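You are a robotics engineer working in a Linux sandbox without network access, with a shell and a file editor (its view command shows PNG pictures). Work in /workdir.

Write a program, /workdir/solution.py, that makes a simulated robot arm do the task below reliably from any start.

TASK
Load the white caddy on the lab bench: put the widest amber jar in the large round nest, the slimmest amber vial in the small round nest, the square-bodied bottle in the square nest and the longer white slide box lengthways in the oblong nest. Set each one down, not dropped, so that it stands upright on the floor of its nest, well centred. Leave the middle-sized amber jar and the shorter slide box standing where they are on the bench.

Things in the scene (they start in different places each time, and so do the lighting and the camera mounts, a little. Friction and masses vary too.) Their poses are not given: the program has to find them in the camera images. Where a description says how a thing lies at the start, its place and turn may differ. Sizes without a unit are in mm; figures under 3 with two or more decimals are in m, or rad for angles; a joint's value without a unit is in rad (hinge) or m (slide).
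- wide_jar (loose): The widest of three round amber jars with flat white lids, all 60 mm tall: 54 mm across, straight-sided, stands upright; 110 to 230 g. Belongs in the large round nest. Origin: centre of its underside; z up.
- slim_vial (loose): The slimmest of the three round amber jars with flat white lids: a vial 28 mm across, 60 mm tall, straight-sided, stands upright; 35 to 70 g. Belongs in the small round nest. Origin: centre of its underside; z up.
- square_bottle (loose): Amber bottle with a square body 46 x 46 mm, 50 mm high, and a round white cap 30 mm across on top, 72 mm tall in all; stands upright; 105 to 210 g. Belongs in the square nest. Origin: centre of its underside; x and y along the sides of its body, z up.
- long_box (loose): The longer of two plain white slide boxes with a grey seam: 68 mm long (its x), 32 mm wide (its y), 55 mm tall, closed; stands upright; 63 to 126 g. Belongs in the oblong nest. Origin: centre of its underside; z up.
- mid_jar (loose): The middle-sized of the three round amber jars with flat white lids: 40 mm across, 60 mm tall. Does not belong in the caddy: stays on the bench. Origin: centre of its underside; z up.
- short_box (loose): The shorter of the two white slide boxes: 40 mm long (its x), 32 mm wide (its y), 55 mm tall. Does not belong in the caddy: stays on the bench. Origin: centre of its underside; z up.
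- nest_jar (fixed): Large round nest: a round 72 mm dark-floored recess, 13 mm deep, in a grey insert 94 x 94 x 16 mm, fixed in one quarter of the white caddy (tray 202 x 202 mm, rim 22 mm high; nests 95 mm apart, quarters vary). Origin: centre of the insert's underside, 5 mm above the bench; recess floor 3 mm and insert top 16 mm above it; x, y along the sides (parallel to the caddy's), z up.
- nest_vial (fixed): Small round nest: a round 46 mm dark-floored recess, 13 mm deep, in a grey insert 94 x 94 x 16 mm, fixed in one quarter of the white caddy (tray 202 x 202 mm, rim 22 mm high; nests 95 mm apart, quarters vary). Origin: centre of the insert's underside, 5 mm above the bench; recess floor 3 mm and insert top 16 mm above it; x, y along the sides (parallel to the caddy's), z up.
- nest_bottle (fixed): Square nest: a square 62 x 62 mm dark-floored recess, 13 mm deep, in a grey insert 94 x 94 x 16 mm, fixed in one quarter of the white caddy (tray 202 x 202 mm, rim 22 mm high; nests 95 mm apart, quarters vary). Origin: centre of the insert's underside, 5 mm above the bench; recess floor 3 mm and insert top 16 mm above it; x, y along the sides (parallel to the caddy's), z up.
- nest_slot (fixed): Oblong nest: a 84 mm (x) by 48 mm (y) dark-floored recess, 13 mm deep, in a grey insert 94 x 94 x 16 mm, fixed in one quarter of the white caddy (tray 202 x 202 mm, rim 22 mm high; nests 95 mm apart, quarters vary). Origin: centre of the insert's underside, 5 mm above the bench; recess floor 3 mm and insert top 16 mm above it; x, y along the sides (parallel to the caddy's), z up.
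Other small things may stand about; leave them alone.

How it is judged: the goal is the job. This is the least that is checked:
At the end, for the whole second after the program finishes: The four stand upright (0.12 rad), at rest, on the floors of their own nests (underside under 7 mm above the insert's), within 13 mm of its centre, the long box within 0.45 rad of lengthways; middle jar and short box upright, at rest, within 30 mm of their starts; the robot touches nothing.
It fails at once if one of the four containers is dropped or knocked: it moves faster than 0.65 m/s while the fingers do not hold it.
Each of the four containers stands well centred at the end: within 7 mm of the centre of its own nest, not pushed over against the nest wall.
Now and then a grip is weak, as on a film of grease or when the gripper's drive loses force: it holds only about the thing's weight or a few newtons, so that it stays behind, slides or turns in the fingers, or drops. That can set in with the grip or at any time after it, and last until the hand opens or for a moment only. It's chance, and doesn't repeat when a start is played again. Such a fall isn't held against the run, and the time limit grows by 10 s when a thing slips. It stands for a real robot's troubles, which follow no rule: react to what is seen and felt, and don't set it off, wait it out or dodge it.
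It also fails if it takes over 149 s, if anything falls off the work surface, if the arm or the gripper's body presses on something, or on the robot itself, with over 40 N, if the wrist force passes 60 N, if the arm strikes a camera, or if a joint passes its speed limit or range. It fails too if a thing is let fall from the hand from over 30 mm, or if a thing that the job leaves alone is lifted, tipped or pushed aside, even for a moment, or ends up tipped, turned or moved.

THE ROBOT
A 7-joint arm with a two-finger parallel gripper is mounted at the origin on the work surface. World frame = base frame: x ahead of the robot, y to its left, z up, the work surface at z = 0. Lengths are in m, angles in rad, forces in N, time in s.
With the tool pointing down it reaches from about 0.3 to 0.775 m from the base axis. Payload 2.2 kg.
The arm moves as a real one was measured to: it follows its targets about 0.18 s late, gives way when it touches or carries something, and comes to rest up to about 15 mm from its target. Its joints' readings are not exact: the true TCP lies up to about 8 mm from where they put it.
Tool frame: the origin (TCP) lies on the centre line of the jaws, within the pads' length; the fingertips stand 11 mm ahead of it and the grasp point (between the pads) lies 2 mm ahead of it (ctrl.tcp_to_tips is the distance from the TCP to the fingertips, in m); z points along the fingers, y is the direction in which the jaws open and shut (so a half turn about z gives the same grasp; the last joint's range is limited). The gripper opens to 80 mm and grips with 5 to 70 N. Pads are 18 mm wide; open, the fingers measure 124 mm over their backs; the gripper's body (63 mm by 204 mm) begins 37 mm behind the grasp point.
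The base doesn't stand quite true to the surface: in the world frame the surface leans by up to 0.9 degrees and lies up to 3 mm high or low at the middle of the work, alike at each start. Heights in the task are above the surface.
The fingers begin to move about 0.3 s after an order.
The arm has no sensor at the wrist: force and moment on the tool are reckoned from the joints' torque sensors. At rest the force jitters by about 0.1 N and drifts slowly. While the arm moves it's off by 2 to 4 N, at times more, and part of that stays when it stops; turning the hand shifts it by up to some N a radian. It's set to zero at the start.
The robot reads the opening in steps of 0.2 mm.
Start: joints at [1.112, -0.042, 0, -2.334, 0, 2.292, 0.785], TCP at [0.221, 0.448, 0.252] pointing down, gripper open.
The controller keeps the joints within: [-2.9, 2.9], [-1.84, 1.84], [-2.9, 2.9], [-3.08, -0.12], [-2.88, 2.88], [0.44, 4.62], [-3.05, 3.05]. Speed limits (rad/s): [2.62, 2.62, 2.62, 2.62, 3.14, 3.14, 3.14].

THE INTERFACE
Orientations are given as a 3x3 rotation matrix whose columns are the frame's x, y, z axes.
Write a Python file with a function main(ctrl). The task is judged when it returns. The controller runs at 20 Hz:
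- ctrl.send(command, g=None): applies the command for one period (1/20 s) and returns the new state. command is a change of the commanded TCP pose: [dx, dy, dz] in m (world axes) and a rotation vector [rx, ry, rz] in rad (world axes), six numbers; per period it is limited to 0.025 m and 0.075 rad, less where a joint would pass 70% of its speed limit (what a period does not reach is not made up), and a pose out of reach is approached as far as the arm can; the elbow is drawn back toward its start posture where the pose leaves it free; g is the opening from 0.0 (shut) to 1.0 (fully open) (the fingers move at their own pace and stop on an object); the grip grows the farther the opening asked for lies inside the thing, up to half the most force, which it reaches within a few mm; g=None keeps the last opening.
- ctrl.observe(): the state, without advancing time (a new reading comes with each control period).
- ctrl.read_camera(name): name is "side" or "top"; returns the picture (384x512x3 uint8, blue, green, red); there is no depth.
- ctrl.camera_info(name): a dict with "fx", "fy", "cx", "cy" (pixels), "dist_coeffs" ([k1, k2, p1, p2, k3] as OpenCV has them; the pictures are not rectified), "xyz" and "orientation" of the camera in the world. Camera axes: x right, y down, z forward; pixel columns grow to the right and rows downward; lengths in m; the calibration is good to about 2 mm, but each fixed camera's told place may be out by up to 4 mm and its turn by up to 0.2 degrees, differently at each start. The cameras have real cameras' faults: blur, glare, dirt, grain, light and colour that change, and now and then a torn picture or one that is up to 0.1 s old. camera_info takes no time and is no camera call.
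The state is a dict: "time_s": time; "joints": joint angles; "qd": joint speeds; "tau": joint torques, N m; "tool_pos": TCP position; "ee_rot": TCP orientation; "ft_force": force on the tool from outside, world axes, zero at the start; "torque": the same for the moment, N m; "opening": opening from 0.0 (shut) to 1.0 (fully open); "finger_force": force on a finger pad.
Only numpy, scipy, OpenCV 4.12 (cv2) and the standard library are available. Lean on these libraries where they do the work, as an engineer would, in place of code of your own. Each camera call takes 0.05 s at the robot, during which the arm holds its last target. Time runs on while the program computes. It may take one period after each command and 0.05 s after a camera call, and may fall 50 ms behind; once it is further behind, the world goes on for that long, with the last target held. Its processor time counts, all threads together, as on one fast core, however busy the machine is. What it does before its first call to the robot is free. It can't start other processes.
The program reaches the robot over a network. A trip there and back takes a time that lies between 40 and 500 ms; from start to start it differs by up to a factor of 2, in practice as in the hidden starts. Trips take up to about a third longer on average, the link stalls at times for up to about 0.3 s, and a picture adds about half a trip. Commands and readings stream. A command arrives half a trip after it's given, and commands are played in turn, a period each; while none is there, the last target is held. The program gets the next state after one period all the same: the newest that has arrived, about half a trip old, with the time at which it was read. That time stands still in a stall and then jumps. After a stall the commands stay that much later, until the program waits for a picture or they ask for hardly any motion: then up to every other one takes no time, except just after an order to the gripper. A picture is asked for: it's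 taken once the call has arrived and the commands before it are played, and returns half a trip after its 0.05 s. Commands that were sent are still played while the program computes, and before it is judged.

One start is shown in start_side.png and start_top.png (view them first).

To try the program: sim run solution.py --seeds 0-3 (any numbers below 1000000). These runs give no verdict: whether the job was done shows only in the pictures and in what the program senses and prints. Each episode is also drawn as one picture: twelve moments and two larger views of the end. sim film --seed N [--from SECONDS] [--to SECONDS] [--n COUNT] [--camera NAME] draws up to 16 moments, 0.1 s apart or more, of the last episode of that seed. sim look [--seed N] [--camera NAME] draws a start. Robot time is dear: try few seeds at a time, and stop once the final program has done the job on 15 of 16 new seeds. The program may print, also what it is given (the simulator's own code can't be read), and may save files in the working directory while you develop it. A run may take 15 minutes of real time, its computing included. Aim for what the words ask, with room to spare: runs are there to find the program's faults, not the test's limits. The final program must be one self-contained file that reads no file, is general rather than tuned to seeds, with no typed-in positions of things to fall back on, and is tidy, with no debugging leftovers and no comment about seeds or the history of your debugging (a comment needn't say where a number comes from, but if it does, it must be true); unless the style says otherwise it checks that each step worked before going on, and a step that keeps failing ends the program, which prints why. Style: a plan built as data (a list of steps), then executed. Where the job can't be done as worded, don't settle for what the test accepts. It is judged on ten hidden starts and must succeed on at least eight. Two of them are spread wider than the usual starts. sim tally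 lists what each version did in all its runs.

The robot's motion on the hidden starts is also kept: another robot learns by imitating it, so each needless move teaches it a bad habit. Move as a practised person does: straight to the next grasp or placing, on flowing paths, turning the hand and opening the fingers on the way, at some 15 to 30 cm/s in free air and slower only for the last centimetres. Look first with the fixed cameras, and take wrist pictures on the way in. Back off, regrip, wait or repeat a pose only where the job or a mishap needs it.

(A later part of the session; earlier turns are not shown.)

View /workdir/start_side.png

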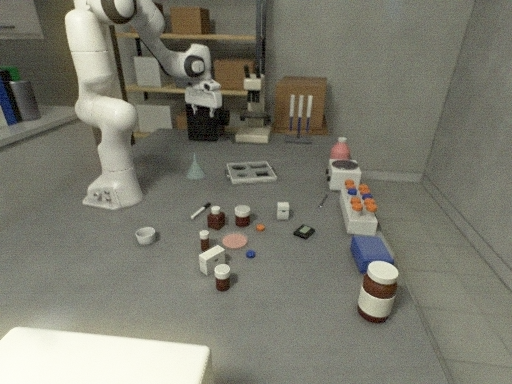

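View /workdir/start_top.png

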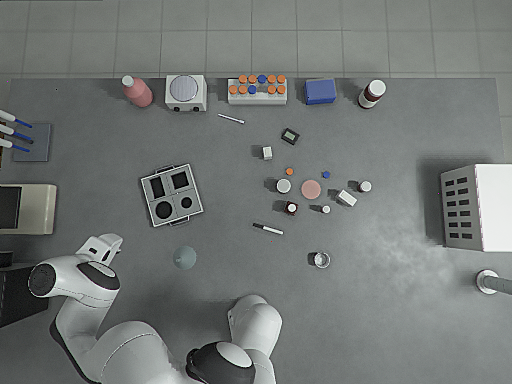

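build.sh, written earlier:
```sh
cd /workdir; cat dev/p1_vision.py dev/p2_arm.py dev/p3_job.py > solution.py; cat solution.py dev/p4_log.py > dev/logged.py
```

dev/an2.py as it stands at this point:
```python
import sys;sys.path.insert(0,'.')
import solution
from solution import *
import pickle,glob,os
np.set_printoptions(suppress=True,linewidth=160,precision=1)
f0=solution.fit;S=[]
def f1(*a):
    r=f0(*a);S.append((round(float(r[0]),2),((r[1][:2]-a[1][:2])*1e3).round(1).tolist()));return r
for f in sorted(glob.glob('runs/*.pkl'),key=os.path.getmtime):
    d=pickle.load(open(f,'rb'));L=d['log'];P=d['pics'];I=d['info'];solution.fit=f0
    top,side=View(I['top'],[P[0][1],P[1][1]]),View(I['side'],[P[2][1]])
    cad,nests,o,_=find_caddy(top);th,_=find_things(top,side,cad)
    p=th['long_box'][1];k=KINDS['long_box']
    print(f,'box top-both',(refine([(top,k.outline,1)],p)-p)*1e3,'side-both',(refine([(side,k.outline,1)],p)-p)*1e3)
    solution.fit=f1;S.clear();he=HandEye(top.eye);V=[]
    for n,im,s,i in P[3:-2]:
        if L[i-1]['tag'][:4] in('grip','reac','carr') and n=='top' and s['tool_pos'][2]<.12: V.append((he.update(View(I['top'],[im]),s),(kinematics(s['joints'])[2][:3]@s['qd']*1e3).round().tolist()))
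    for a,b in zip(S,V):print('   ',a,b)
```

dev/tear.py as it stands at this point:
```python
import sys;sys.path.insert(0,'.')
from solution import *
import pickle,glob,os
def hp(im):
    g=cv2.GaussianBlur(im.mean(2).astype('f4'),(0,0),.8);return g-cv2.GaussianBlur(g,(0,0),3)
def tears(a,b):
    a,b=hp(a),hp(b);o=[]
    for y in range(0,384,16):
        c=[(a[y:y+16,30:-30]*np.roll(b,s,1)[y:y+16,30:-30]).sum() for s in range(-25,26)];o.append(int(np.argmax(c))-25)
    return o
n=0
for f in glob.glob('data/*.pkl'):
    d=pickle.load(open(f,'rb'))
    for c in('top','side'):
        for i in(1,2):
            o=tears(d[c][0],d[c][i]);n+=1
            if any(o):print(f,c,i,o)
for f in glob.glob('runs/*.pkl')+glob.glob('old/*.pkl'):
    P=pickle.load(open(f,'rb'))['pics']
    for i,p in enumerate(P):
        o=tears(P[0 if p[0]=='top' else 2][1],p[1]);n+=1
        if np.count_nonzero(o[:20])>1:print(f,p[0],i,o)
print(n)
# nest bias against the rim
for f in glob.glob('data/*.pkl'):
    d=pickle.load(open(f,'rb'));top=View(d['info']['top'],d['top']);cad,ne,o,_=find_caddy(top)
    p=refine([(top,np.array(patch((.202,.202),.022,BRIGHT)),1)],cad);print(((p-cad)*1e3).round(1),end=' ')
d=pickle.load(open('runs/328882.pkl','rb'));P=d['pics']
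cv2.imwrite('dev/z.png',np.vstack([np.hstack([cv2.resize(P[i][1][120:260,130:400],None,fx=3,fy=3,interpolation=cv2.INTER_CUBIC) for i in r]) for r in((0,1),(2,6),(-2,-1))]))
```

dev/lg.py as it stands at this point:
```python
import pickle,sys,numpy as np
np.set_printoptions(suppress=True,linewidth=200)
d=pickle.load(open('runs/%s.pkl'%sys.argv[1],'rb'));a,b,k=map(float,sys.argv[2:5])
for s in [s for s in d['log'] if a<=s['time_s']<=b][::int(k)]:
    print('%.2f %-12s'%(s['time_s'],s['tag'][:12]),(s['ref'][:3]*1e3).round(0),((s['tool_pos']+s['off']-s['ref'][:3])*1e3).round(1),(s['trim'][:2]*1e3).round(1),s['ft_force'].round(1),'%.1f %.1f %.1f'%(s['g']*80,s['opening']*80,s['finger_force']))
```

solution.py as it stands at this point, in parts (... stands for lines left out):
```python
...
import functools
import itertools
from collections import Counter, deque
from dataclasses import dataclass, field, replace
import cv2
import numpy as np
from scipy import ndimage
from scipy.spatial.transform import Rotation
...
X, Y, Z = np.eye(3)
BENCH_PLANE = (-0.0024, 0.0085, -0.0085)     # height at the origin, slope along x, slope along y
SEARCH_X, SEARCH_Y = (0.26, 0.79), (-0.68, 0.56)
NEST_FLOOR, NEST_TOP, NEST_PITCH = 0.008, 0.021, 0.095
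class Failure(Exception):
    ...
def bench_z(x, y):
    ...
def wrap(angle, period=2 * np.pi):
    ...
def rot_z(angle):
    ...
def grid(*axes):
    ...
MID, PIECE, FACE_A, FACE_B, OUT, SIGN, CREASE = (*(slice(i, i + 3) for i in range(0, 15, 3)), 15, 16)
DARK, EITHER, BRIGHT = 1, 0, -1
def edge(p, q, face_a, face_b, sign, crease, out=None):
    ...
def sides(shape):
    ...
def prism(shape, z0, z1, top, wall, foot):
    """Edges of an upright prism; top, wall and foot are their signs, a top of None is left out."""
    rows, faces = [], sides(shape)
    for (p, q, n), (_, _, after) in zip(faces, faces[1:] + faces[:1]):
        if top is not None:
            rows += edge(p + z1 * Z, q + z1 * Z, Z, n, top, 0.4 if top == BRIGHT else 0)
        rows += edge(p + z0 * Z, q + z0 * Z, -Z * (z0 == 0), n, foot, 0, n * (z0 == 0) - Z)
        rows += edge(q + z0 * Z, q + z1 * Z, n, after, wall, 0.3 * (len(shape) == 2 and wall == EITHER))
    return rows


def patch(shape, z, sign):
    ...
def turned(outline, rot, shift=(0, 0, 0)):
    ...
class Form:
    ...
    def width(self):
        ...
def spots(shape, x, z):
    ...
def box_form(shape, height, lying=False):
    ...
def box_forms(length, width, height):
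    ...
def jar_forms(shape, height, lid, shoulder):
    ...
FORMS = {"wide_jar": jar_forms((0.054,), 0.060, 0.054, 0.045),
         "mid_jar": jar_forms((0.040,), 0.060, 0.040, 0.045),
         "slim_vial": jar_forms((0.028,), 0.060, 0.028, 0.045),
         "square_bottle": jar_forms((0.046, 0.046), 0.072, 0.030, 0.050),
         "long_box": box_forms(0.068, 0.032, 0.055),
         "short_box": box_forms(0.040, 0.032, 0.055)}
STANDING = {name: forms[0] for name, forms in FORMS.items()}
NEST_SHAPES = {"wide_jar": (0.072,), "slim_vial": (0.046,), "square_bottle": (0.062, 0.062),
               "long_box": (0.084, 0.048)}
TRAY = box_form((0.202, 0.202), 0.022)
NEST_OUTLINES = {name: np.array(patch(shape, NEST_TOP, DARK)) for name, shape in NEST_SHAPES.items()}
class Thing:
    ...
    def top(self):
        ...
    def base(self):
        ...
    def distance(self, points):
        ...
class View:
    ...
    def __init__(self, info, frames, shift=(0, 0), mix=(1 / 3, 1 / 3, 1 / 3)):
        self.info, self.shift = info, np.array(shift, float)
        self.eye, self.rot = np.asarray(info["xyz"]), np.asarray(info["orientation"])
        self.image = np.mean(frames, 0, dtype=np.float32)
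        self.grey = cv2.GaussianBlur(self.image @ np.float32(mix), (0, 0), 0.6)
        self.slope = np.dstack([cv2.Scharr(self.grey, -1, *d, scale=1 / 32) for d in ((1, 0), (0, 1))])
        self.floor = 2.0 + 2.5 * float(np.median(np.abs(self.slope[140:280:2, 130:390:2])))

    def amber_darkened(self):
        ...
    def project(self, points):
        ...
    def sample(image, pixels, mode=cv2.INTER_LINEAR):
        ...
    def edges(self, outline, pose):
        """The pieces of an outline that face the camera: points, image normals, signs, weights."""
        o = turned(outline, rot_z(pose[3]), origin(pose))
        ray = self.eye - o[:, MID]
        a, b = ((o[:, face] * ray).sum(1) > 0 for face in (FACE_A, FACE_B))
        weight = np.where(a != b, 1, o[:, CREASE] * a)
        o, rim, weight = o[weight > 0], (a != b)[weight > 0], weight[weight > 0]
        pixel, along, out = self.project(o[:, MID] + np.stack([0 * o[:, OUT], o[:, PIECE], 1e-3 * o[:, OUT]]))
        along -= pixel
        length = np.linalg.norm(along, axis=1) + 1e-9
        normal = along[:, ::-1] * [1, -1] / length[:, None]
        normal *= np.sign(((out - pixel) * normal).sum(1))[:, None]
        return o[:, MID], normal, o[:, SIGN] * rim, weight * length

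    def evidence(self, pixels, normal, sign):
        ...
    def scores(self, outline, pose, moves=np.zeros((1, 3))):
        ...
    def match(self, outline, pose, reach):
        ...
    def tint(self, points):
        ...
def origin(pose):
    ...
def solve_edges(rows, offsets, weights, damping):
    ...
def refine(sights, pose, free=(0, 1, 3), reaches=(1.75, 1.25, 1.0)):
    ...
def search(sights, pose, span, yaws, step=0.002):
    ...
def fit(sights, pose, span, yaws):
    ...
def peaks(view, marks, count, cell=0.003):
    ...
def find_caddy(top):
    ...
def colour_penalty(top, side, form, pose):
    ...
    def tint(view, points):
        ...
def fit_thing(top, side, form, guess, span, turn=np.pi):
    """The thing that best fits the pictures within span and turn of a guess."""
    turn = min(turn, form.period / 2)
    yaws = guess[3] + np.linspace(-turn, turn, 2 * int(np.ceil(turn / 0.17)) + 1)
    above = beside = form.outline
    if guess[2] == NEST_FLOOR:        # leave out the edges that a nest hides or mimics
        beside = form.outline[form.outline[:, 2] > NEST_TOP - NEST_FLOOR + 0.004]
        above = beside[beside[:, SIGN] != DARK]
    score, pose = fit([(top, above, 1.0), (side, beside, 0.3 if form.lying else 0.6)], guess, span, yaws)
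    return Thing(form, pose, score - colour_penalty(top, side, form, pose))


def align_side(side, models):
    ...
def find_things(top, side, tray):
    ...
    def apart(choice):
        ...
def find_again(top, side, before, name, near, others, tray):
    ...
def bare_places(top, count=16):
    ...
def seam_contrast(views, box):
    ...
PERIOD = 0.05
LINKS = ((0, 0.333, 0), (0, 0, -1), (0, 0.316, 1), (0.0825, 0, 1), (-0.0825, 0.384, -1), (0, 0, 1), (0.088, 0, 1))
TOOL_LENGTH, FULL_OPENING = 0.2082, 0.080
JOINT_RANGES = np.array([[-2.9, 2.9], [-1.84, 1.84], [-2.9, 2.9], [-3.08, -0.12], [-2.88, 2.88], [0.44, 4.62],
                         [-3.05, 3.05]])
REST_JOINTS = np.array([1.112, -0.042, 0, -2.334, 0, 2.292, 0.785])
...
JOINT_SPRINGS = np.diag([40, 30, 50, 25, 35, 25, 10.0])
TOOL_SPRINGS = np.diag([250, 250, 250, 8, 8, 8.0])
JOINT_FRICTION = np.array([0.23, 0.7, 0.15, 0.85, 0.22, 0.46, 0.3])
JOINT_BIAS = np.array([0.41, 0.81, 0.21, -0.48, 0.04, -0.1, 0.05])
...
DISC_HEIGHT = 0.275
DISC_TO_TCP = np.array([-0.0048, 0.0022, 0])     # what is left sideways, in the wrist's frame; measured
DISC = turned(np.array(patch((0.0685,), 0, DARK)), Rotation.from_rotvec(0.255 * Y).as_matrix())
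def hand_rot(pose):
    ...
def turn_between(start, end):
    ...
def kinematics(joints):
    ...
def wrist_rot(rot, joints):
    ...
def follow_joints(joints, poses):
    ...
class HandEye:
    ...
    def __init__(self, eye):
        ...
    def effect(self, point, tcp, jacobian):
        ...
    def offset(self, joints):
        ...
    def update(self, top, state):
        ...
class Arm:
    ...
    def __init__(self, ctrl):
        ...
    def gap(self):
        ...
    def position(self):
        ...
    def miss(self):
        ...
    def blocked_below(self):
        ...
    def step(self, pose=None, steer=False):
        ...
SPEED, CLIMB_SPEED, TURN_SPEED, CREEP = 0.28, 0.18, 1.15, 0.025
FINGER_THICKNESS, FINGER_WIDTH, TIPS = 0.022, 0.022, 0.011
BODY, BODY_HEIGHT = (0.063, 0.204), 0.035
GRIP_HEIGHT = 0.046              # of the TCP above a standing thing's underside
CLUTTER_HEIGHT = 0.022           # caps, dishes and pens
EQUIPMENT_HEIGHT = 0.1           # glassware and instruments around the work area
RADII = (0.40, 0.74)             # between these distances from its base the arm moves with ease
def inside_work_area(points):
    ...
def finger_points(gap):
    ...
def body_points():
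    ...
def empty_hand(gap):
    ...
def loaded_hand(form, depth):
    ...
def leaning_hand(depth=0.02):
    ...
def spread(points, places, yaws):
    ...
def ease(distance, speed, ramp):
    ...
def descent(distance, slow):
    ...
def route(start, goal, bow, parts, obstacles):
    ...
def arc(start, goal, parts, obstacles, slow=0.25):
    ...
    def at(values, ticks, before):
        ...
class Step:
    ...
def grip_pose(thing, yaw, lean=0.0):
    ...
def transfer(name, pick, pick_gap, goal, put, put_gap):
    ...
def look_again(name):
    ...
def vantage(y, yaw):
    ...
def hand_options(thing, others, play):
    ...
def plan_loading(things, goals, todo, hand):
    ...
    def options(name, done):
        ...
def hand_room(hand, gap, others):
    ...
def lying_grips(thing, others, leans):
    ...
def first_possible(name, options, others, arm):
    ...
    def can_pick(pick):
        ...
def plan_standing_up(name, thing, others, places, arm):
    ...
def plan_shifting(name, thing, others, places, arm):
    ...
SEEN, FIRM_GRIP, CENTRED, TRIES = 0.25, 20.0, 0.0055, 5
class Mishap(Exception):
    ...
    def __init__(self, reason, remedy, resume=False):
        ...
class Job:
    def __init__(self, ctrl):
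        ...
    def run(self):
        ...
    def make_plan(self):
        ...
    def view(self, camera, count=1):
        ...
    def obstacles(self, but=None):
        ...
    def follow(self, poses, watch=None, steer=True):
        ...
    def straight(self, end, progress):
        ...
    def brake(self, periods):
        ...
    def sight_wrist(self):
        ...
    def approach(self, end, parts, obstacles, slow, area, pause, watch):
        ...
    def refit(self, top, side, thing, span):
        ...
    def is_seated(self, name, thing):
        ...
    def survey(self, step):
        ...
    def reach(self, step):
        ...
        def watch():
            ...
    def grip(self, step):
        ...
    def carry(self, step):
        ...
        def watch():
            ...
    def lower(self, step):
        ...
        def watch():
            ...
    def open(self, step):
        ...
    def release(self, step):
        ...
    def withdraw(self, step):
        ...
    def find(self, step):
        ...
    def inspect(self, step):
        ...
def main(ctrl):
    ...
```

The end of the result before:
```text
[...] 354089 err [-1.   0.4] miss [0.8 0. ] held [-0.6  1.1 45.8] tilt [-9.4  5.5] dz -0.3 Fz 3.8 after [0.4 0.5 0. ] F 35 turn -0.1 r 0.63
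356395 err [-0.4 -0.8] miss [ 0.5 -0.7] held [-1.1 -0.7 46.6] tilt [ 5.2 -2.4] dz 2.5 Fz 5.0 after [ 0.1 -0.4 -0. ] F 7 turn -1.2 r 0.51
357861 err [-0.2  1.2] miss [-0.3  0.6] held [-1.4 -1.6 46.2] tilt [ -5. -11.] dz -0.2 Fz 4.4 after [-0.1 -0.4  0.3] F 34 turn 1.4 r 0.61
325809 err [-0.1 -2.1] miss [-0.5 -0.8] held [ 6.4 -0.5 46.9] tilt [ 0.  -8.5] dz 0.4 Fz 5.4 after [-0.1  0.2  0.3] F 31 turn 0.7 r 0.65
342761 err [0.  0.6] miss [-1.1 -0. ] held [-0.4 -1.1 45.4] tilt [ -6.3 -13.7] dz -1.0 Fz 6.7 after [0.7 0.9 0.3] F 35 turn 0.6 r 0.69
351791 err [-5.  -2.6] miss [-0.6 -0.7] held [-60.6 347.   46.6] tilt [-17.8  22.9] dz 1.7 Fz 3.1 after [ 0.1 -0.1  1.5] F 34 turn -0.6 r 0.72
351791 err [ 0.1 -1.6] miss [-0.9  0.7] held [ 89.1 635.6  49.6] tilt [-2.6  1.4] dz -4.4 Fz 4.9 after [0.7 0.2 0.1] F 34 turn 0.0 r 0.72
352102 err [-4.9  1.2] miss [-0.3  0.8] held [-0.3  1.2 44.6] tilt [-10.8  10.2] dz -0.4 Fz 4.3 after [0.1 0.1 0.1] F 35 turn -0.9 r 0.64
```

```bash
cd /workdir; python3 - <<'E'
import pickle,numpy as np
np.set_printoptions(suppress=True,linewidth=200,precision=2)
for l in pickle.load(open('runs/351791.pkl','rb'))['log'][::12]:
    if 44<l['time_s']<64: print(round(l['time_s'],1),l['tag'][:7],l['joints'],l['ref'])
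E
(cat solution.py; cat <<'E'

def main(ctrl):
    import pickle
    j=Job(ctrl);j.survey(None);n='long_box';S=[]
    def shot(tag):
        j.follow([j.arm.pose]*5,steer=False);v=j.view('side');v.shift=j.caddy_shift;s=ctrl.observe();j.arm.state=s
        S.append((tag,v.image.astype('u1'),s,j.arm.position()))
    for c in range(7):
        p=plan_loading(j.things,j.goals,[n],j.arm.pose)
        if c: p[0].hand=p[0].hand+np.r_[rot_z(p[0].hand[3])@[(-1)**c*.002,0,0],0,0]
        j.reach(p[0]);shot('open');j.grip(p[1]);shot('grip')
        try: j.carry(p[2])
        except Mishap as e: print(e);break
        shot('down');j.release(p[3]);shot('released')
        j.follow(j.straight(j.arm.pose+[0,0,.05,0,0],ease(.05,.15,.3)));shot('up')
    pickle.dump((S,v_info:=ctrl.camera_info('side'),j.goals[n].pose,j.caddy_shift),open('/workdir/dev/box.pkl','wb'))
E
) > dev/boxtest.py; sim run dev/boxtest.py --seeds 14
cat > dev/an11.py <<'E'
import sys;sys.path.insert(0,'.')
from solution import *
import pickle
S,I,g,sh=pickle.load(open('dev/box.pkl','rb'));T=[];f=STANDING['long_box'];o=f.outline[(f.outline[:,2]>.016)]
for tag,im,s,p in S:
    v=View(I,[im],sh);sc,q=fit([(v,o,1)],g,.008,[g[3]]);print(tag,round(sc,2),'box x %.1f hand x %.1f z %.1f'%((q[0]-g[0])*1e3,(p[0]-g[0])*1e3,p[2]*1e3),round(s['finger_force']))
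    c=np.round(v.project(origin(g)+[0,0,.035]));T.append(cv2.resize(cv2.getRectSubPix(im,(31,27),tuple(c)),None,fx=9,fy=9,interpolation=cv2.INTER_CUBIC))
cv2.imwrite('dev/z.png',np.vstack([np.hstack(T[i:i+5]) for i in range(0,len(T)-4,5)]))
E
python3 dev/an11.py
```

View /workdir/dev/z.png

```text
44.4 grip lo [-0.28  0.58  0.13 -2.16  0.68  2.33  1.34] [ 0.49  0.    0.02 -1.29 -0.61]
45.2 carry l [-0.31  0.57  0.16 -2.16  0.66  2.33  1.35] [ 0.49  0.    0.07 -1.29 -0.61]
45.8 carry l [-0.33  0.32  0.16 -2.23  0.6   2.19  1.47] [ 0.49  0.    0.13 -1.29 -0.52]
46.4 carry l [-0.24  0.24  0.17 -2.35  0.41  2.41  1.67] [ 0.49  0.01  0.13 -1.29 -0.2 ]
47.0 carry l [-0.09  0.18  0.09 -2.44 -0.03  2.61  2.1 ] [ 0.49  0.01  0.13 -1.29  0.12]
47.6 carry l [ 0.08  0.17 -0.03 -2.47 -0.63  2.63  2.68] [ 0.49  0.01  0.13 -1.29  0.45]
48.2 carry l [ 0.44  0.19 -0.29 -2.44 -0.93  2.46  3.02] [ 0.49  0.02  0.13 -1.29  0.77]
48.8 carry l [ 1.28  0.46 -1.02 -2.44 -0.77  2.49  3.03] [ 0.48  0.02  0.13 -1.29  0.96]
49.4 carry l [ 1.29  0.59 -1.03 -2.42 -0.69  2.59  3.03] [ 0.48  0.02  0.09 -1.29  0.96]
50.0 carry l [ 1.25  0.72 -0.97 -2.39 -0.61  2.66  3.03] [ 0.48  0.02  0.06 -1.29  0.96]
50.6 carry l [ 1.24  0.79 -0.94 -2.38 -0.58  2.69  3.03] [ 0.48  0.02  0.05 -1.29  0.96]
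51.2 carry l [ 1.23  0.81 -0.93 -2.37 -0.56  2.71  3.03] [ 0.48  0.02  0.04 -1.29  0.96]
51.8 withdra [ 1.23  0.81 -0.93 -2.37 -0.55  2.71  3.03] [ 0.48  0.02  0.05 -1.29  0.96]
52.4 withdra [ 1.28  0.76 -1.   -2.38 -0.56  2.67  3.  ] [ 0.48  0.03  0.13 -1.28  0.93]
53.0 withdra [ 1.79  0.29 -1.48 -2.49 -0.74  2.42  2.91] [ 0.44  0.08  0.19 -1.15  0.65]
53.6 withdra [ 2.33  0.21 -1.95 -2.62 -0.26  2.54  2.45] [ 0.4   0.15  0.19 -1.01  0.34]
54.2 withdra [ 2.57  0.27 -2.06 -2.66  0.31  2.5   1.97] [ 0.35  0.21  0.19 -0.87  0.05]
56.2 reach l [ 2.52  0.32 -1.96 -2.63  0.6   2.37  1.71] [ 0.35  0.22  0.19 -0.85 -0.  ]
56.8 reach l [ 2.42  0.33 -1.92 -2.62  0.6   2.36  1.54] [ 0.38  0.17  0.19 -0.57 -0.  ]
57.4 reach l [ 2.02  0.21 -1.76 -2.55  0.28  2.4   1.12] [ 0.44  0.09  0.15 -0.09 -0.  ]
58.0 reach l [ 2.08 -0.38 -2.06 -2.43 -0.58  2.45  1.18] [ 0.49  0.02  0.1   0.26 -0.  ]
58.6 reach l [ 2.17 -0.58 -2.19 -2.34 -0.81  2.45  1.2 ] [ 0.49  0.02  0.06  0.27 -0.  ]
59.2 grip lo [ 2.19 -0.68 -2.23 -2.3  -0.92  2.45  1.26] [0.49 0.02 0.05 0.27 0.  ]
60.0 carry l [ 2.19 -0.7  -2.23 -2.29 -0.96  2.43  1.28] [0.49 0.02 0.05 0.27 0.  ]
60.6 carry l [ 2.03 -0.67 -2.   -2.3  -0.87  2.3   1.26] [0.51 0.06 0.14 0.19 0.  ]
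61.2 carry l [ 2.38 -0.68 -2.05 -2.02 -0.73  2.16  1.55] [ 0.6   0.19  0.15 -0.09  0.  ]
61.8 carry l [ 2.84 -0.97 -2.18 -1.49 -0.77  1.96  1.87] [ 0.66  0.29  0.12 -0.28  0.  ]
62.4 carry l [ 2.89 -1.19 -2.13 -1.32 -0.93  1.91  1.95] [ 0.66  0.29  0.08 -0.29  0.  ]
63.0 carry l [ 2.89 -1.27 -2.1  -1.28 -1.01  1.91  1.96] [ 0.66  0.29  0.06 -0.29  0.  ]
63.6 carry l [ 2.89 -1.29 -2.1  -1.27 -1.03  1.91  1.96] [ 0.66  0.29  0.05 -0.29  0.  ]
seed 14: ran (57.17 s, 0.9 s of it while the program computed)
  peaks (forces smoothed over 0.04 s; joint_speed as a share of its limit): {'wrist_N': 11.01, 'joint_speed': 0.34}
seed 14 drawn, picture: /workdir/pics/film_47_14.png
1 run
open -0.2 box x 3.8 hand x 106.4 z 49.5 0
grip -0.23 box x 4.9 hand x 107.0 z 49.6 35
down 0.1 box x 2.4 hand x 3.3 z 53.2 35
released 0.09 box x 2.1 hand x 3.4 z 53.0 0
up 0.22 box x 2.4 hand x 3.2 z 104.0 0
open 0.09 box x 2.2 hand x 3.4 z 55.5 0
grip 0.12 box x 3.4 hand x 3.3 z 55.5 35
down 0.09 box x 2.1 hand x 2.1 z 55.4 35
released 0.11 box x 1.3 hand x 2.1 z 55.4 0
up 0.22 box x 2.1 hand x 3.5 z 106.0 0
open 0.1 box x 2.0 hand x -1.8 z 55.3 0
grip 0.07 box x 1.9 hand x -1.8 z 55.5 35
down 0.08 box x 2.0 hand x -1.6 z 55.4 35
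released 0.07 box x 2.1 hand x -1.5 z 55.4 0
up 0.27 box x 1.5 hand x 1.0 z 106.2 0
open 0.1 box x 1.1 hand x 3.5 z 55.0 0
grip 0.08 box x 1.2 hand x 3.7 z 55.1 35
down 0.13 box x 0.5 hand x 1.8 z 55.0 35
released 0.09 box x 0.2 hand x 1.8 z 54.9 0
up 0.21 box x -0.1 hand x 4.2 z 105.0 0
open 0.05 box x -0.1 hand x -2.0 z 55.3 0
grip 0.11 box x 1.7 hand x -1.9 z 55.4 35
down 0.11 box x 1.8 hand x -1.8 z 55.3 35
released 0.12 box x 2.5 hand x -1.7 z 55.4 0
up 0.23 box x 0.0 hand x 1.2 z 106.4 0
open 0.11 box x 1.9 hand x 1.8 z 54.9 0
grip 0.13 box x 2.2 hand x 1.8 z 54.9 35
down 0.13 box x 2.2 hand x 1.8 z 54.7 35
released 0.1 box x 2.8 hand x 1.9 z 54.9 0
up 0.2 box x 2.6 hand x 2.7 z 105.4 0
open 0.07 box x 6.6 hand x -1.7 z 55.3 0
grip 0.11 box x 1.9 hand x -1.6 z 55.4 35
down 0.09 box x 1.3 hand x -1.3 z 55.3 35
released 0.02 box x 3.0 hand x -1.3 z 55.4 0
up 0.18 box x 3.1 hand x 2.2 z 105.3 0
```

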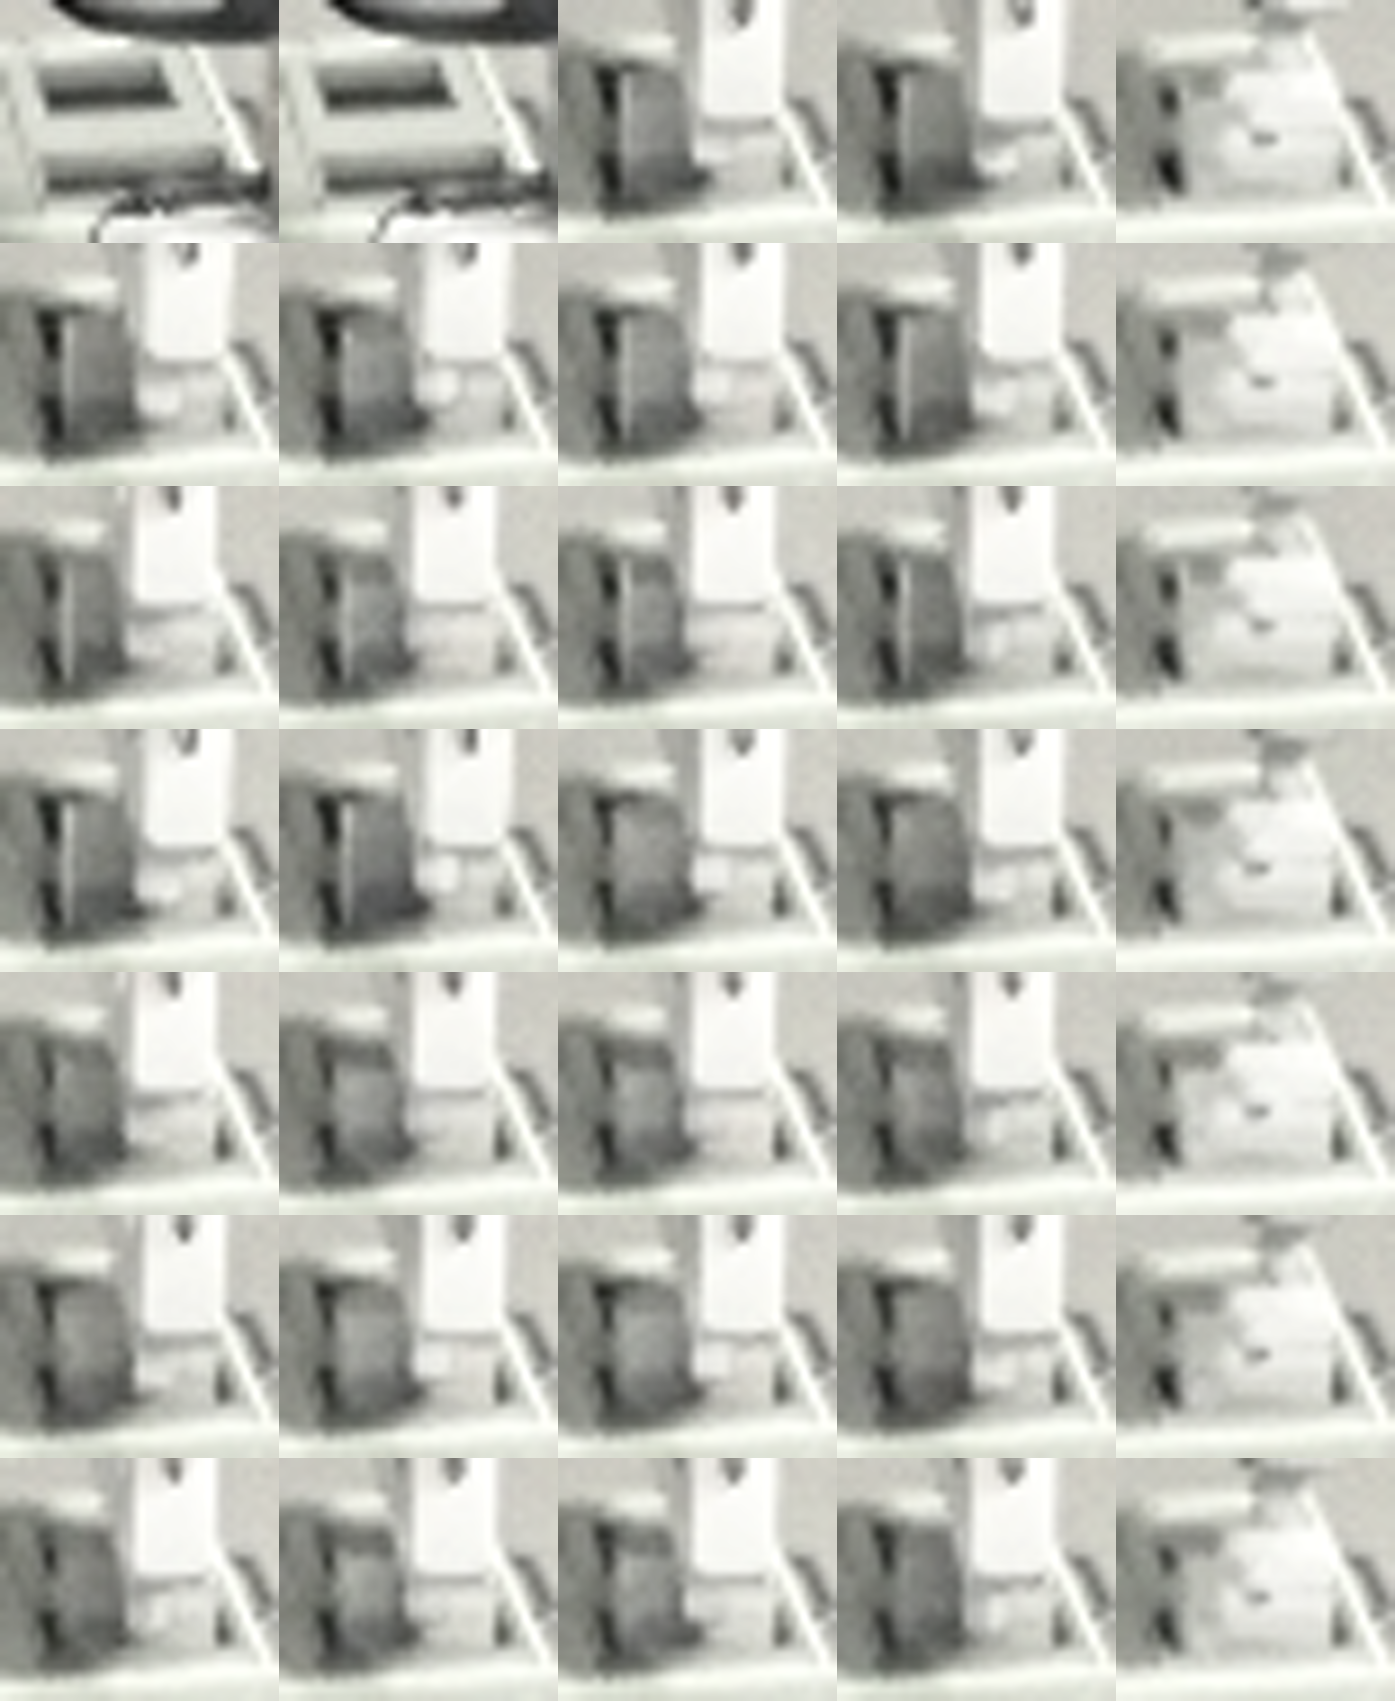

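```bash
cd /workdir; python3 - <<'E'
import pickle,numpy as np
np.set_printoptions(suppress=True,linewidth=250,precision=1)
for f in('old/328882','old/351278','runs/352102','old/343754','old/340495','old/354089','runs/342761','old/329818'):
    L=pickle.load(open(f+'.pkl','rb'))['log']
    for r in [i for i,l in enumerate(L) if l['tag']=='release long_box' and L[i-1]['tag'][:4]=='carr']:
        gi=max(j for j in range(r) if L[j]['tag'][:4]=='grip');R=L[r]['ee_rot']
        print(f,'\n Fz',np.array([l['ft_force'][2] for l in L[r-16:r+14]]),'\n My',np.array([(l['torque']@R)[1]*10 for l in L[r-16:r+14]]),'\n z ',np.array([(l['tool_pos']-L[r]['tool_pos'])[2]*1e3 for l in L[r-16:r+14]]),'\n F ',np.array([l['finger_force'] for l in L[gi-2:gi+10]+L[gi+10:r+10:6]]),'\n Fg',np.array([l['ft_force'][2] for l in L[gi-4:gi+10]]))
E
```

```text
old/328882 
 Fz [-1.3 -1.7 -1.3 -1.7 -1.5 -1.9 -1.6 -1.  -0.8 -0.8 -0.8  0.6  0.6  0.5  0.5  0.9  1.4  2.3  2.6  2.8  3.   3.   3.2  3.1  2.8  2.6 -1.4 -1.1 -1.8 -1.3] 
 My [ 1.5  1.5  1.3  1.4  0.9  1.5  1.2  0.8  0.6  0.6  0.8 -1.1 -1.1 -1.3 -1.4 -1.9 -2.3 -2.9 -3.2 -3.5 -3.4 -3.1 -3.4 -3.6 -3.4 -3.4  1.7  2.2  1.9  2.2] 
 z  [10.3  8.7  7.3  5.7  3.7  2.5  1.5  0.7  0.6  0.6  0.2  0.1  0.1  0.1  0.   0.   0.  -0.  -0.  -0.1 -0.1 -0.1 -0.1 -0.1 -0.  -0.  -0.  -0.  -0.  -0. ] 
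 F  [ 0.3 33.3 34.6 34.6 34.6 34.6 34.6 34.6 34.6 34.6 34.6 34.6 34.6 34.6 34.6 34.6 34.6 34.6 34.6 34.6 34.6 34.6 34.6 34.6 34.6 34.5 34.5 34.5] 
 Fg [-0.7 -0.7 -0.8  1.   0.   1.1  1.5  1.7  1.7  2.3  1.7 -1.4 -2.1 -2.4]
old/351278 
 Fz [-2.  -1.9 -1.6 -2.  -1.4 -1.4 -1.3 -1.5 -1.2 -0.9 -1.4  3.7  3.2  5.2  7.3  7.8  8.2  8.6  9.3  9.7  8.6  7.4  6.5  5.7  0.5 -0.4 -0.5 -0.4 -0.5 -0.5] 
 My [-0.5 -0.6 -0.7 -0.5 -0.3 -0.5 -0.3 -0.2 -0.1 -0.1  0.2  4.1  5.4  8.6 11.4 11.5 11.6 12.1 12.5 12.8 12.1 11.1 10.4  9.7  1.1  0.3  0.2 -0.3 -0.1  0.2] 
 z  [ 3.6  3.1  3.   2.9  3.   3.   2.9  2.6  2.1  1.6  0.7  0.1  0.1  0.1  0.   0.   0.  -0.  -0.  -0.  -0.   0.   0.   0.1  0.1  0.1  0.  -0.  -0.1 -0.1] 
 F  [ 0.   0.1 34.8 34.7 34.7 34.7 34.7 34.7 34.7 34.7 34.7 34.7 34.7 34.7 34.7 34.7 34.7 34.7 34.7 34.7 34.7 34.7 34.7 34.7 34.7 34.7] 
 Fg [-0.7 -0.8 -0.7 -0.4 -1.1 -0.   0.   0.3  0.3  0.2  0.3 -0.3 -1.8 -1.8]
old/351278 
 Fz [-1.6 -1.6 -1.6 -1.8 -1.8 -1.4 -1.8 -1.9 -1.7 -1.5 -1.4  6.1  1.1  1.6  2.1  2.4  2.8  3.1  3.6  4.   4.7  5.   5.4  5.5  5.2  5.2  4.3  0.3  0.7  0.7] 
 My [-0.3 -0.3 -0.3 -0.7 -0.8 -1.  -0.9 -1.  -0.8 -0.8 -0.8  8.2  1.5  1.8  2.3  2.6  2.9  3.5  3.7  4.2  4.8  5.3  5.5  5.6  5.6  5.9  5.4 -0.8 -0.8 -0.7] 
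 z  [ 8.2  8.2  8.2  3.4  2.3  1.5  1.   0.9  0.7  0.5  0.3  0.   0.1  0.   0.   0.   0.  -0.  -0.  -0.  -0.  -0.1 -0.1 -0.1 -0.  -0.  -0.   0.   0.   0. ] 
 F  [ 0.   0.4 34.8 34.8 34.8 34.8 34.8 34.8 34.8 34.8 34.8 34.8 34.8 34.8 34.8 34.8 34.8 34.8 34.8 34.8] 
 Fg [-0.6 -0.6 -0.5  0.1 -0.5 -0.6 -0.4 -0.4 -0.4 -0.4 -0.5 -2.3 -2.7 -1.8]
runs/352102 
 Fz [ 0.5  0.8  0.4 -0.  -0.7 -0.1 -0.1 -0.4 -0.4  0.4  2.3  1.1  1.4  1.8  2.   2.4  2.9  3.4  3.7  4.1  4.2  4.5  4.4  4.5  4.3 -0.   0.4  0.3  0.3  0.5] 
 My [ 1.3  1.8  2.5  2.9  2.9  2.3  2.   2.1  2.   0.9 -2.1  0.1 -0.1 -0.3 -0.4 -0.6 -0.9 -1.2 -1.2 -1.5 -1.5 -1.6 -1.6 -1.9 -2.   2.4  2.2  2.4  2.3  2.7] 
 z  [11.3  9.2  7.3  6.1  4.2  3.   2.6  1.4  0.8  0.3  0.1  0.1  0.1  0.1  0.1  0.   0.  -0.  -0.1 -0.1 -0.1 -0.1 -0.1 -0.1 -0.1 -0.1 -0.1 -0.1 -0.1 -0.1] 
 F  [ 0.   0.1 34.7 34.7 34.7 34.7 34.7 34.7 34.7 34.7 34.7 34.7 34.7 34.7 34.7 34.7 34.7 34.7 34.7 34.7 34.7 34.7 34.7 34.7 34.7 34.7 34.7 34.7 34.7 34.7 34.7 34.7] 
 Fg [ 1.   1.2  0.9  1.   0.7  0.   1.6  1.4  1.5  1.   0.6 -0.1 -0.9 -1.4]
old/343754 
 Fz [-2.  -2.  -2.1 -2.1 -2.3 -2.1 -1.7 -1.4 -1.4 -1.5 -1.6 -1.2  2.9  1.   0.4  1.7  1.8  2.   2.4  2.9  3.2  3.4  3.4  3.4  2.6 -1.1 -1.1 -1.2 -1.5 -1.1] 
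 My [-0.2 -0.1 -0.2 -0.4 -0.3 -0.5 -0.3  0.1  0.1  0.4  0.3  0.7 -4.  -1.7 -0.9 -1.9 -2.4 -2.7 -3.2 -3.6 -4.  -4.2 -4.5 -4.7 -3.8 -0.6 -0.1  0.  -0.1  0.1] 
 z  [ 8.   6.5  5.3  4.7  3.9  3.6  3.2  2.9  2.5  2.1  1.4  0.9  0.   0.   0.1  0.   0.  -0.  -0.  -0.1 -0.1 -0.1 -0.1 -0.1 -0.1 -0.  -0.  -0.  -0.  -0. ] 
 F  [ 0.1 34.7 34.7 34.7 34.7 34.7 34.7 34.7 34.7 34.7 34.7 34.7 34.7 34.7 34.7 34.7 34.7 34.7 34.7 34.7 34.7 34.7 34.7 34.7 34.7 34.7 34.7 34.6] 
 Fg [-1.  -1.2 -1.2 -1.6 -0.4 -1.  -0.9 -1.  -0.9 -0.8 -1.2 -2.  -3.3 -3.4]
old/340495 
 Fz [-0.8 -1.3 -0.8 -0.3 -0.8 -1.1 -0.7 -0.9 -0.9  3.3 -0.2  1.   1.4  1.6  2.2  2.4  3.2  3.6  4.2  4.7  4.9  5.2  5.   4.5  0.7  1.3  0.7  0.5  1.   0.8] 
 My [ 4.1  1.4  2.   4.8  4.9  3.4  3.4  4.   4.1 -2.   3.1  0.6  0.6 -0.2 -0.4 -0.6 -0.5 -1.1 -1.8 -2.1 -2.4 -1.9 -2.  -1.6  4.5  4.7  3.6  3.7  4.3  2.8] 
 z  [11.8  9.6  7.5  5.4  4.1  2.7  1.7  0.8  0.3  0.1  0.2  0.1  0.1  0.1  0.   0.   0.  -0.  -0.  -0.1 -0.1 -0.1 -0.1 -0.  -0.  -0.   0.   0.   0.   0. ] 
 F  [ 0.   0.  34.4 34.5 34.5 34.5 34.5 34.5 34.5 34.5 34.5 34.5 34.5 34.5 34.5 34.5 34.5 34.5 34.5 34.5 34.5 34.5 34.5 34.5 34.5 34.5  0. ] 
 Fg [-0.1  0.2  0.3  0.7  3.2  0.4  2.9  2.8  3.3  4.   1.9 -1.4 -1.3 -1.9]
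old/354089 
 Fz [-1.3 -1.2 -0.4 -0.8 -0.5 -0.5 -1.1 -0.3  0.1 -0.1 -0.6  1.1  0.6  1.3  1.6  2.1  2.8  3.   3.3  3.6  4.1  4.8  4.8  5.   4.9  4.9  3.8 -0.   0.6  0.5] 
 My [ 0.7  0.7 -0.2  0.2 -0.4 -0.6  0.4 -0.4 -1.1 -0.7 -0.  -0.6 -0.8 -1.7 -2.  -2.1 -3.1 -3.1 -3.1 -3.5 -3.9 -4.5 -4.6 -4.9 -4.6 -4.7 -3.5 -0.4 -0.1 -1. ] 
 z  [10.7  8.9  7.2  6.1  4.8  3.3  2.5  1.4  1.   0.6  0.3  0.1  0.1  0.1  0.1  0.   0.  -0.  -0.  -0.1 -0.1 -0.1 -0.1 -0.1 -0.1 -0.1 -0.1 -0.  -0.  -0. ] 
 F  [ 0.   0.  34.7 34.7 34.7 34.7 34.7 34.7 34.7 34.7 34.7 34.7 34.7 34.7 34.7 34.7 34.7 34.7 34.7 34.7 34.7 34.7 34.7 34.7 34.7 34.6 34.6] 
 Fg [ 0.9  1.1  1.1  1.   0.4  1.   1.3  1.3  1.4  1.3  0.8 -0.7 -0.9 -1.4]
runs/342761 
 Fz [-0.7 -0.9 -0.5 -0.2 -0.9 -0.2 -0.9 -0.4 -0.5 -0.2  2.6  2.3  2.   2.5  3.   3.5  4.1  4.5  5.1  5.4  5.9  5.9  6.1  6.4  6.7  2.2  1.4  1.5  1.5  1.7] 
 My [-2.7 -2.5 -2.6 -2.5 -2.5 -2.5 -2.6 -2.7 -2.5 -2.5 -1.   0.4 -0.3  0.2  0.5  0.9  1.3  1.5  1.9  2.1  2.6  3.   3.5  3.8  4.3 -3.3 -1.3 -2.3 -2.1 -2. ] 
 z  [13.3 11.   9.4  7.3  5.7  4.3  3.2  2.   1.2  0.6  0.1  0.1  0.1  0.1  0.1  0.   0.  -0.  -0.  -0.1 -0.1 -0.1 -0.1 -0.1 -0.1 -0.  -0.1 -0.1 -0.2 -0.2] 
 F  [ 0.   0.1 34.9 34.9 34.9 34.9 34.9 34.9 34.9 34.9 34.9 34.9 34.9 34.9 34.9 34.9 34.9 34.9 34.9 34.9 34.9 34.9 34.9 34.9 34.9 34.9 34.9 34.9] 
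 Fg [ 1.  -0.1  0.9  0.7  0.1  0.2  0.3  0.2  0.4  0.2  0.1 -0.7 -1.4 -1.1]
old/329818 
 Fz [-1.  -0.6 -0.8 -0.4 -0.8 -0.9 -0.3  0.  -0.4 -0.2  3.2  4.2  4.3  5.   5.7  6.7  7.6  8.6  9.9 11.2 12.2 12.4 12.4 11.7 10.2  8.3  6.9  5.7  1.3  1.8] 
 My [-0.7 -1.1 -2.  -1.5 -0.1 -0.7 -0.5 -0.8 -1.9 -1.4  0.8  1.8  2.6  3.1  3.4  3.4  4.6  5.5  5.9  6.8  7.7  7.7  7.3  6.7  5.2  3.   4.4  4.1 -1.7 -1.8] 
 z  [ 3.8  3.3  3.   2.9  2.8  2.7  2.4  1.9  1.3  0.7  0.2  0.1  0.1  0.1  0.   0.   0.  -0.  -0.  -0.  -0.1 -0.1 -0.1 -0.1 -0.   0.   0.1  0.1  0.1  0.1] 
 F  [ 0.  25.1 34.8 34.8 34.8 34.8 34.8 34.8 34.8 34.8 34.8 34.8 34.8 34.8 34.8 34.8 34.8 34.8 34.8 34.8 34.8 34.8 34.8 34.8 34.8 34.8 34.9 34.9] 
 Fg [-0.  -0.  -0.3 -0.1  0.1  0.6  0.6  0.8  0.8  0.7  0.7 -0.4 -1.1 -2.5]
```

```bash
cd /workdir; cat > dev/an12.py <<'E'
import sys;sys.path.insert(0,'.')
from solution import *
import pickle,glob
np.set_printoptions(suppress=True,linewidth=200,precision=1)
A={n:[] for n in STANDING};T=[]
for f in glob.glob('data/c*.pkl'):
    d=pickle.load(open(f,'rb'));top,side=(View(d['info'][n],d[n]) for n in('top','side'))
    tray,o,G=find_caddy(top);th=find_things(top,side,tray)
    for n,t in th.items():
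        g=grid(np.arange(-.05,.05,.0005),np.arange(-.04,.04,.0005),[t.form.height])@rot_z(t.pose[3]).T+origin(t.pose)
        im=top.sample(top.image.mean(2),top.project(g).reshape(200,160,2),cv2.INTER_CUBIC)
        pr=im[:,70:90].mean(1),im[90:110].mean(0);r=[]
        for p,L in zip(pr,(t.form.shape[0],t.form.shape[-1]) if 'box' in n else (.03,.03) if 'bott' in n else t.form.shape*2):
            gr=np.gradient(p);c=len(p)//2;h=int(L*1000);r+=[(np.argmax(gr[c-h-12:c-h+13])-12)*-.5,(np.argmin(gr[c+h-12:c+h+13])-12)*.5]
        A[n].append(r)
        if n=='long_box':T.append(np.clip(im/im.max()*255,0,255).astype('u1'))
for n,a in A.items(): a=np.array(a);print(n,'size error x,y',np.median(a[:,0]+a[:,1]),np.median(a[:,2]+a[:,3]))
print(np.array(A['long_box']).T)
cv2.imwrite('dev/z.png',np.vstack([np.hstack(T[:8]),np.hstack(T[8:])]))
E
python3 dev/an12.py
```

View /workdir/dev/z.png

```text
wide_jar size error x,y 0.5 1.0
mid_jar size error x,y 0.25 0.75
slim_vial size error x,y 0.0 0.5
square_bottle size error x,y -0.5 0.0
long_box size error x,y -0.5 -0.5
short_box size error x,y -0.5 -0.5
[[-0.5 -0.  -0.5 -0.5 -0.5 -3.  -1.5  1.  -0.  -0.5 -0.  -1.   4.  -1.  -0.  -0.5]
 [ 0.  -1.  -0.5  0.   1.   3.5  0.   0.5 -1.  -0.5 -0.5  0.  -1.   1.5  2.  -1.5]
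 [-1.  -0.5 -1.  -0.  -0.   1.5 -1.   3.5 -0.  -0.5 -0.  -0.5 -0.  -0.  -0.5 -1.5]
 [ 2.  -1.   5.5 -0.5 -0.5 -4.   0.5 -0.5  0.  -0.5 -1.   0.5 -0.5  0.5  1.5  1. ]]
```

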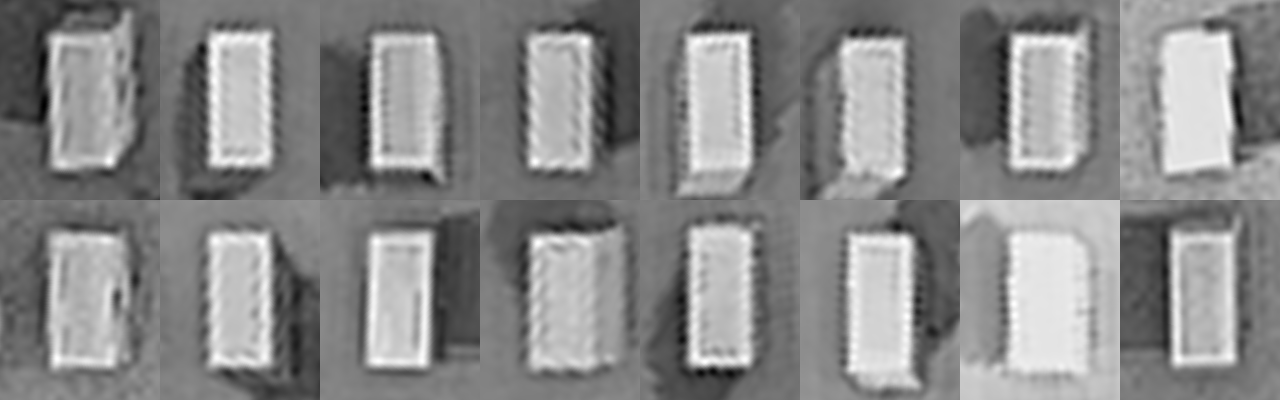

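```bash
cd /workdir; cat > dev/ev.py <<'E'
import sys,pickle,glob,types,numpy as np
np.set_printoptions(suppress=True,linewidth=220,precision=1)
src=open('solution.py').read()
V={'base':[],
 'signed':[("o[:, SIGN] * rim,","o[:, SIGN],")]}
V['signed+w']=V['signed']+[("weight * length\n","weight * length * np.where(o[:, SIGN] == 0, 0.4, 1)\n")]
V['+crease']=V['signed+w']+[("0.4 if top == BRIGHT","0.8 if top == BRIGHT")]
V['+bright']=V['+crease']+[("beside[:, SIGN] != DARK","beside[:, SIGN] == BRIGHT")]
V['+blur']=V['+bright']+[("(0, 0), 0.6)","(0, 0), 0.8)")]
def run(name):
    s=src
    for a,b in V[name]: assert a in s,a; s=s.replace(a,b)
    m=types.ModuleType('m');sys.modules['m']=m;exec(s,m.__dict__);E={n:[] for n in m.NEST_SHAPES};SC=[];MIN=[]
    for f in sorted(glob.glob('runs/*.pkl')+glob.glob('old/*.pkl')):
        d=pickle.load(open(f,'rb'));L=d['log'];P=d['pics'];I=d['info']
        ii=[i for i in range(4,len(P)) if P[i][0]=='side' and P[i-1][0]=='top' and L[P[i][3]-1]['tag'].strip()=='withdraw']
        if not ii or any(l['tag'][:4]=='find' for l in L[:P[ii[0]][3]]) or f[-10:-4] in('336028','320846','330502','343754','357861','318254'): continue
        top,side=m.View(I['top'],[P[0][1],P[1][1]]),m.View(I['side'],[P[2][1]]);tray,o,G=m.find_caddy(top);th=m.find_things(top,side,tray);m.align_side(side,[(o,tray.pose)])
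        i=ii[0];t,sv=m.View(I['top'],[P[i-1][1]]),m.View(I['side'],[P[i][1]],side.shift);MIN.append(min(x.score for x in th.values()))
        for n,g in G.items():
            r=[l for l in L if l['tag']=='release '+n][0];a=[l for l in L if l['tag']=='grip '+n and l['time_s']<r['time_s']][-1]
            b=m.fit_thing(t,sv,g.form,g.pose,.012,.3);h=(m.origin(th[n].pose)-a['tool_pos']-a['off'])@a['ee_rot']*[1,0,1];SC.append(b.score)
            E[n].append(((m.origin(b.pose)-r['tool_pos']-r['off'])@r['ee_rot']-h)[:2]*1e3)
    return '%s %s minscore %.2f %.2f\n   %s'%(name,{n[:4]:float(np.sqrt(np.mean(np.square(e))*2).round(2)) for n,e in E.items()},min(MIN),min(SC),np.array(E['long_box'])[:,0])
from multiprocessing import Pool
if __name__=='__main__':
    for r in Pool(4).map(run,list(V)): print(r)
E
OPENBLAS_NUM_THREADS=1 python3 dev/ev.py
```

```text
base {'wide': 2.02, 'slim': 1.77, 'squa': 1.8, 'long': 2.62} minscore 0.38 0.27
   [-1.3 -1.1 -0.1  4.6  1.5 -0.2 -5.5 -1.  -1.4 -1.1]
signed {'wide': 2.01, 'slim': 1.81, 'squa': 1.83, 'long': 2.61} minscore 0.37 0.27
   [-1.3 -1.2 -0.3  4.7  1.4 -0.2 -5.4 -0.9 -1.4 -1. ]
signed+w {'wide': 2.01, 'slim': 1.81, 'squa': 1.83, 'long': 3.1} minscore 0.37 0.24
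   [-0.7 -1.4 -1.5  5.1  1.1 -0.1 -7.3 -0.7 -1.2 -1.3]
+crease {'wide': 1.8, 'slim': 1.64, 'squa': 1.74, 'long': 2.21} minscore 0.38 0.21
   [-0.5 -1.2 -1.8  4.8  1.  -0.  -2.9 -0.7 -1.1 -1.6]
+bright {'wide': 1.8, 'slim': 1.64, 'squa': 1.74, 'long': 2.22} minscore 0.38 0.23
   [-0.5 -1.2 -1.8  4.8  1.  -0.1 -2.9 -0.8 -1.1 -1.6]
+blur {'wide': 1.84, 'slim': 1.61, 'squa': 1.73, 'long': 2.24} minscore 0.33 0.21
   [-0.6 -1.4 -1.9  5.   0.9  0.1 -2.6 -0.7 -1.1 -1.7]
```

```bash
cd /workdir; cp solution.py dev/prev.py; python3 - <<'E'
p='dev/p1_vision.py';s=open(p).read()
s=s.replace("o[:, SIGN] * rim,","o[:, SIGN],").replace("weight * length\n","weight * length * np.where(o[:, SIGN] == EITHER, 0.4, 1)\n").replace("0.4 if top == BRIGHT else 0","0.8 * (top == BRIGHT)").replace("beside[:, SIGN] != DARK","beside[:, SIGN] == BRIGHT")
s=s.replace("o, rim, weight = o[weight > 0], (a != b)[weight > 0], weight[weight > 0]","o, weight = o[weight > 0], weight[weight > 0]")
open(p,'w').write(s)
E
sh dev/build.sh; cat > dev/cmp.py <<'E'
import sys;sys.path[:0]=['.','dev']
import solution as A,prev as B,pickle,glob,numpy as np
from multiprocessing import Pool
def one(f):
    d=pickle.load(open(f,'rb'));I=d['info'];fr=(d['top'][:2],d['side'][:1]) if 'top' in d else ([d['pics'][0][1],d['pics'][1][1]],[d['pics'][2][1]]);R=[]
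    for m in(A,B):
        t,s=m.View(I['top'],fr[0]),m.View(I['side'],fr[1]);R.append(m.find_things(t,s,m.find_caddy(t)[0]))
    a,b=R;return '%s diff %.1f yaw %.2f min %.2f'%(f[-12:],max(np.hypot(*(a[n].pose-b[n].pose)[:2]) for n in a)*1e3,max(abs(A.wrap(a[n].pose[3]-b[n].pose[3],a[n].form.period)) for n in a if a[n].form.period),min(x.score for x in a.values()))
print('\n'.join(Pool(4).map(one,glob.glob('data/*.pkl')+glob.glob('runs/*.pkl'))))
np.set_printoptions(suppress=True,precision=2)
for k in('351791','352102','325809'):
  L=pickle.load(open('runs/%s.pkl'%k,'rb'))['log'];ii=[i for i,l in enumerate(L) if abs(l['ref'][4])>.01];a,b=ii[0]-5,ii[-1]
  for g in(.2,.5,1,2):
    q=L[a]['joints'];E=[]
    for i in range(a,b):
        tcp,rot,J=A.kinematics(q);P=np.linalg.pinv(J);q=q+P@np.r_[L[i]['ref'][:3]-tcp,A.turn_between(rot,A.hand_rot(L[i]['ref']))]+.05*g*(np.eye(7)-P@J)@(A.REST_JOINTS-q);E.append(np.abs(q-L[i+6]['joints']).max())
    print(k,g,np.percentile(E,[25,50,75,100]))
E
OPENBLAS_NUM_THREADS=1 python3 dev/cmp.py
```

```text
/c4_1484.pkl diff 1.0 yaw 0.02 min 0.48
c15_4875.pkl diff 0.6 yaw 0.01 min 0.52
/c8_2630.pkl diff 1.1 yaw 0.01 min 0.45
/c6_2627.pkl diff 0.4 yaw 0.03 min 0.52
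a/c1_879.pkl diff 1.3 yaw 0.04 min 0.50
a/c0_880.pkl diff 0.7 yaw 0.01 min 0.36
c11_3768.pkl diff 0.8 yaw 0.00 min 0.43
/c9_2633.pkl diff 1.0 yaw 0.01 min 0.42
/c7_2624.pkl diff 0.8 yaw 0.04 min 0.47
c14_4870.pkl diff 0.3 yaw 0.01 min 0.44
c12_3774.pkl diff 0.3 yaw 0.00 min 0.44
/c3_1480.pkl diff 0.5 yaw 0.01 min 0.42
/c2_1482.pkl diff 1.4 yaw 0.01 min 0.36
/c5_1481.pkl diff 1.3 yaw 0.02 min 0.41
c10_3771.pkl diff 1.7 yaw 0.01 min 0.43
c13_3777.pkl diff 1.0 yaw 0.04 min 0.40
s/325809.pkl diff 0.4 yaw 0.01 min 0.53
s/342761.pkl diff 0.2 yaw 0.02 min 0.51
s/352102.pkl diff 0.7 yaw 0.02 min 0.42
s/351791.pkl diff 0.5 yaw 0.01 min 0.46
351791 0.2 [0.13 0.16 0.4  0.78]
351791 0.5 [0.37 0.52 0.72 1.03]
351791 1 [0.46 0.69 0.94 1.11]
351791 2 [0.46 0.71 0.99 1.15]
352102 0.2 [0.11 0.13 0.32 0.53]
352102 0.5 [0.18 0.22 0.39 0.61]
352102 1 [0.19 0.26 0.42 0.69]
352102 2 [0.2  0.28 0.42 0.78]
325809 0.2 [0.24 0.31 0.45 0.82]
325809 0.5 [0.29 0.38 0.55 0.89]
325809 1 [0.33 0.43 0.68 1.15]
325809 2 [0.34 0.45 0.74 1.15]
```

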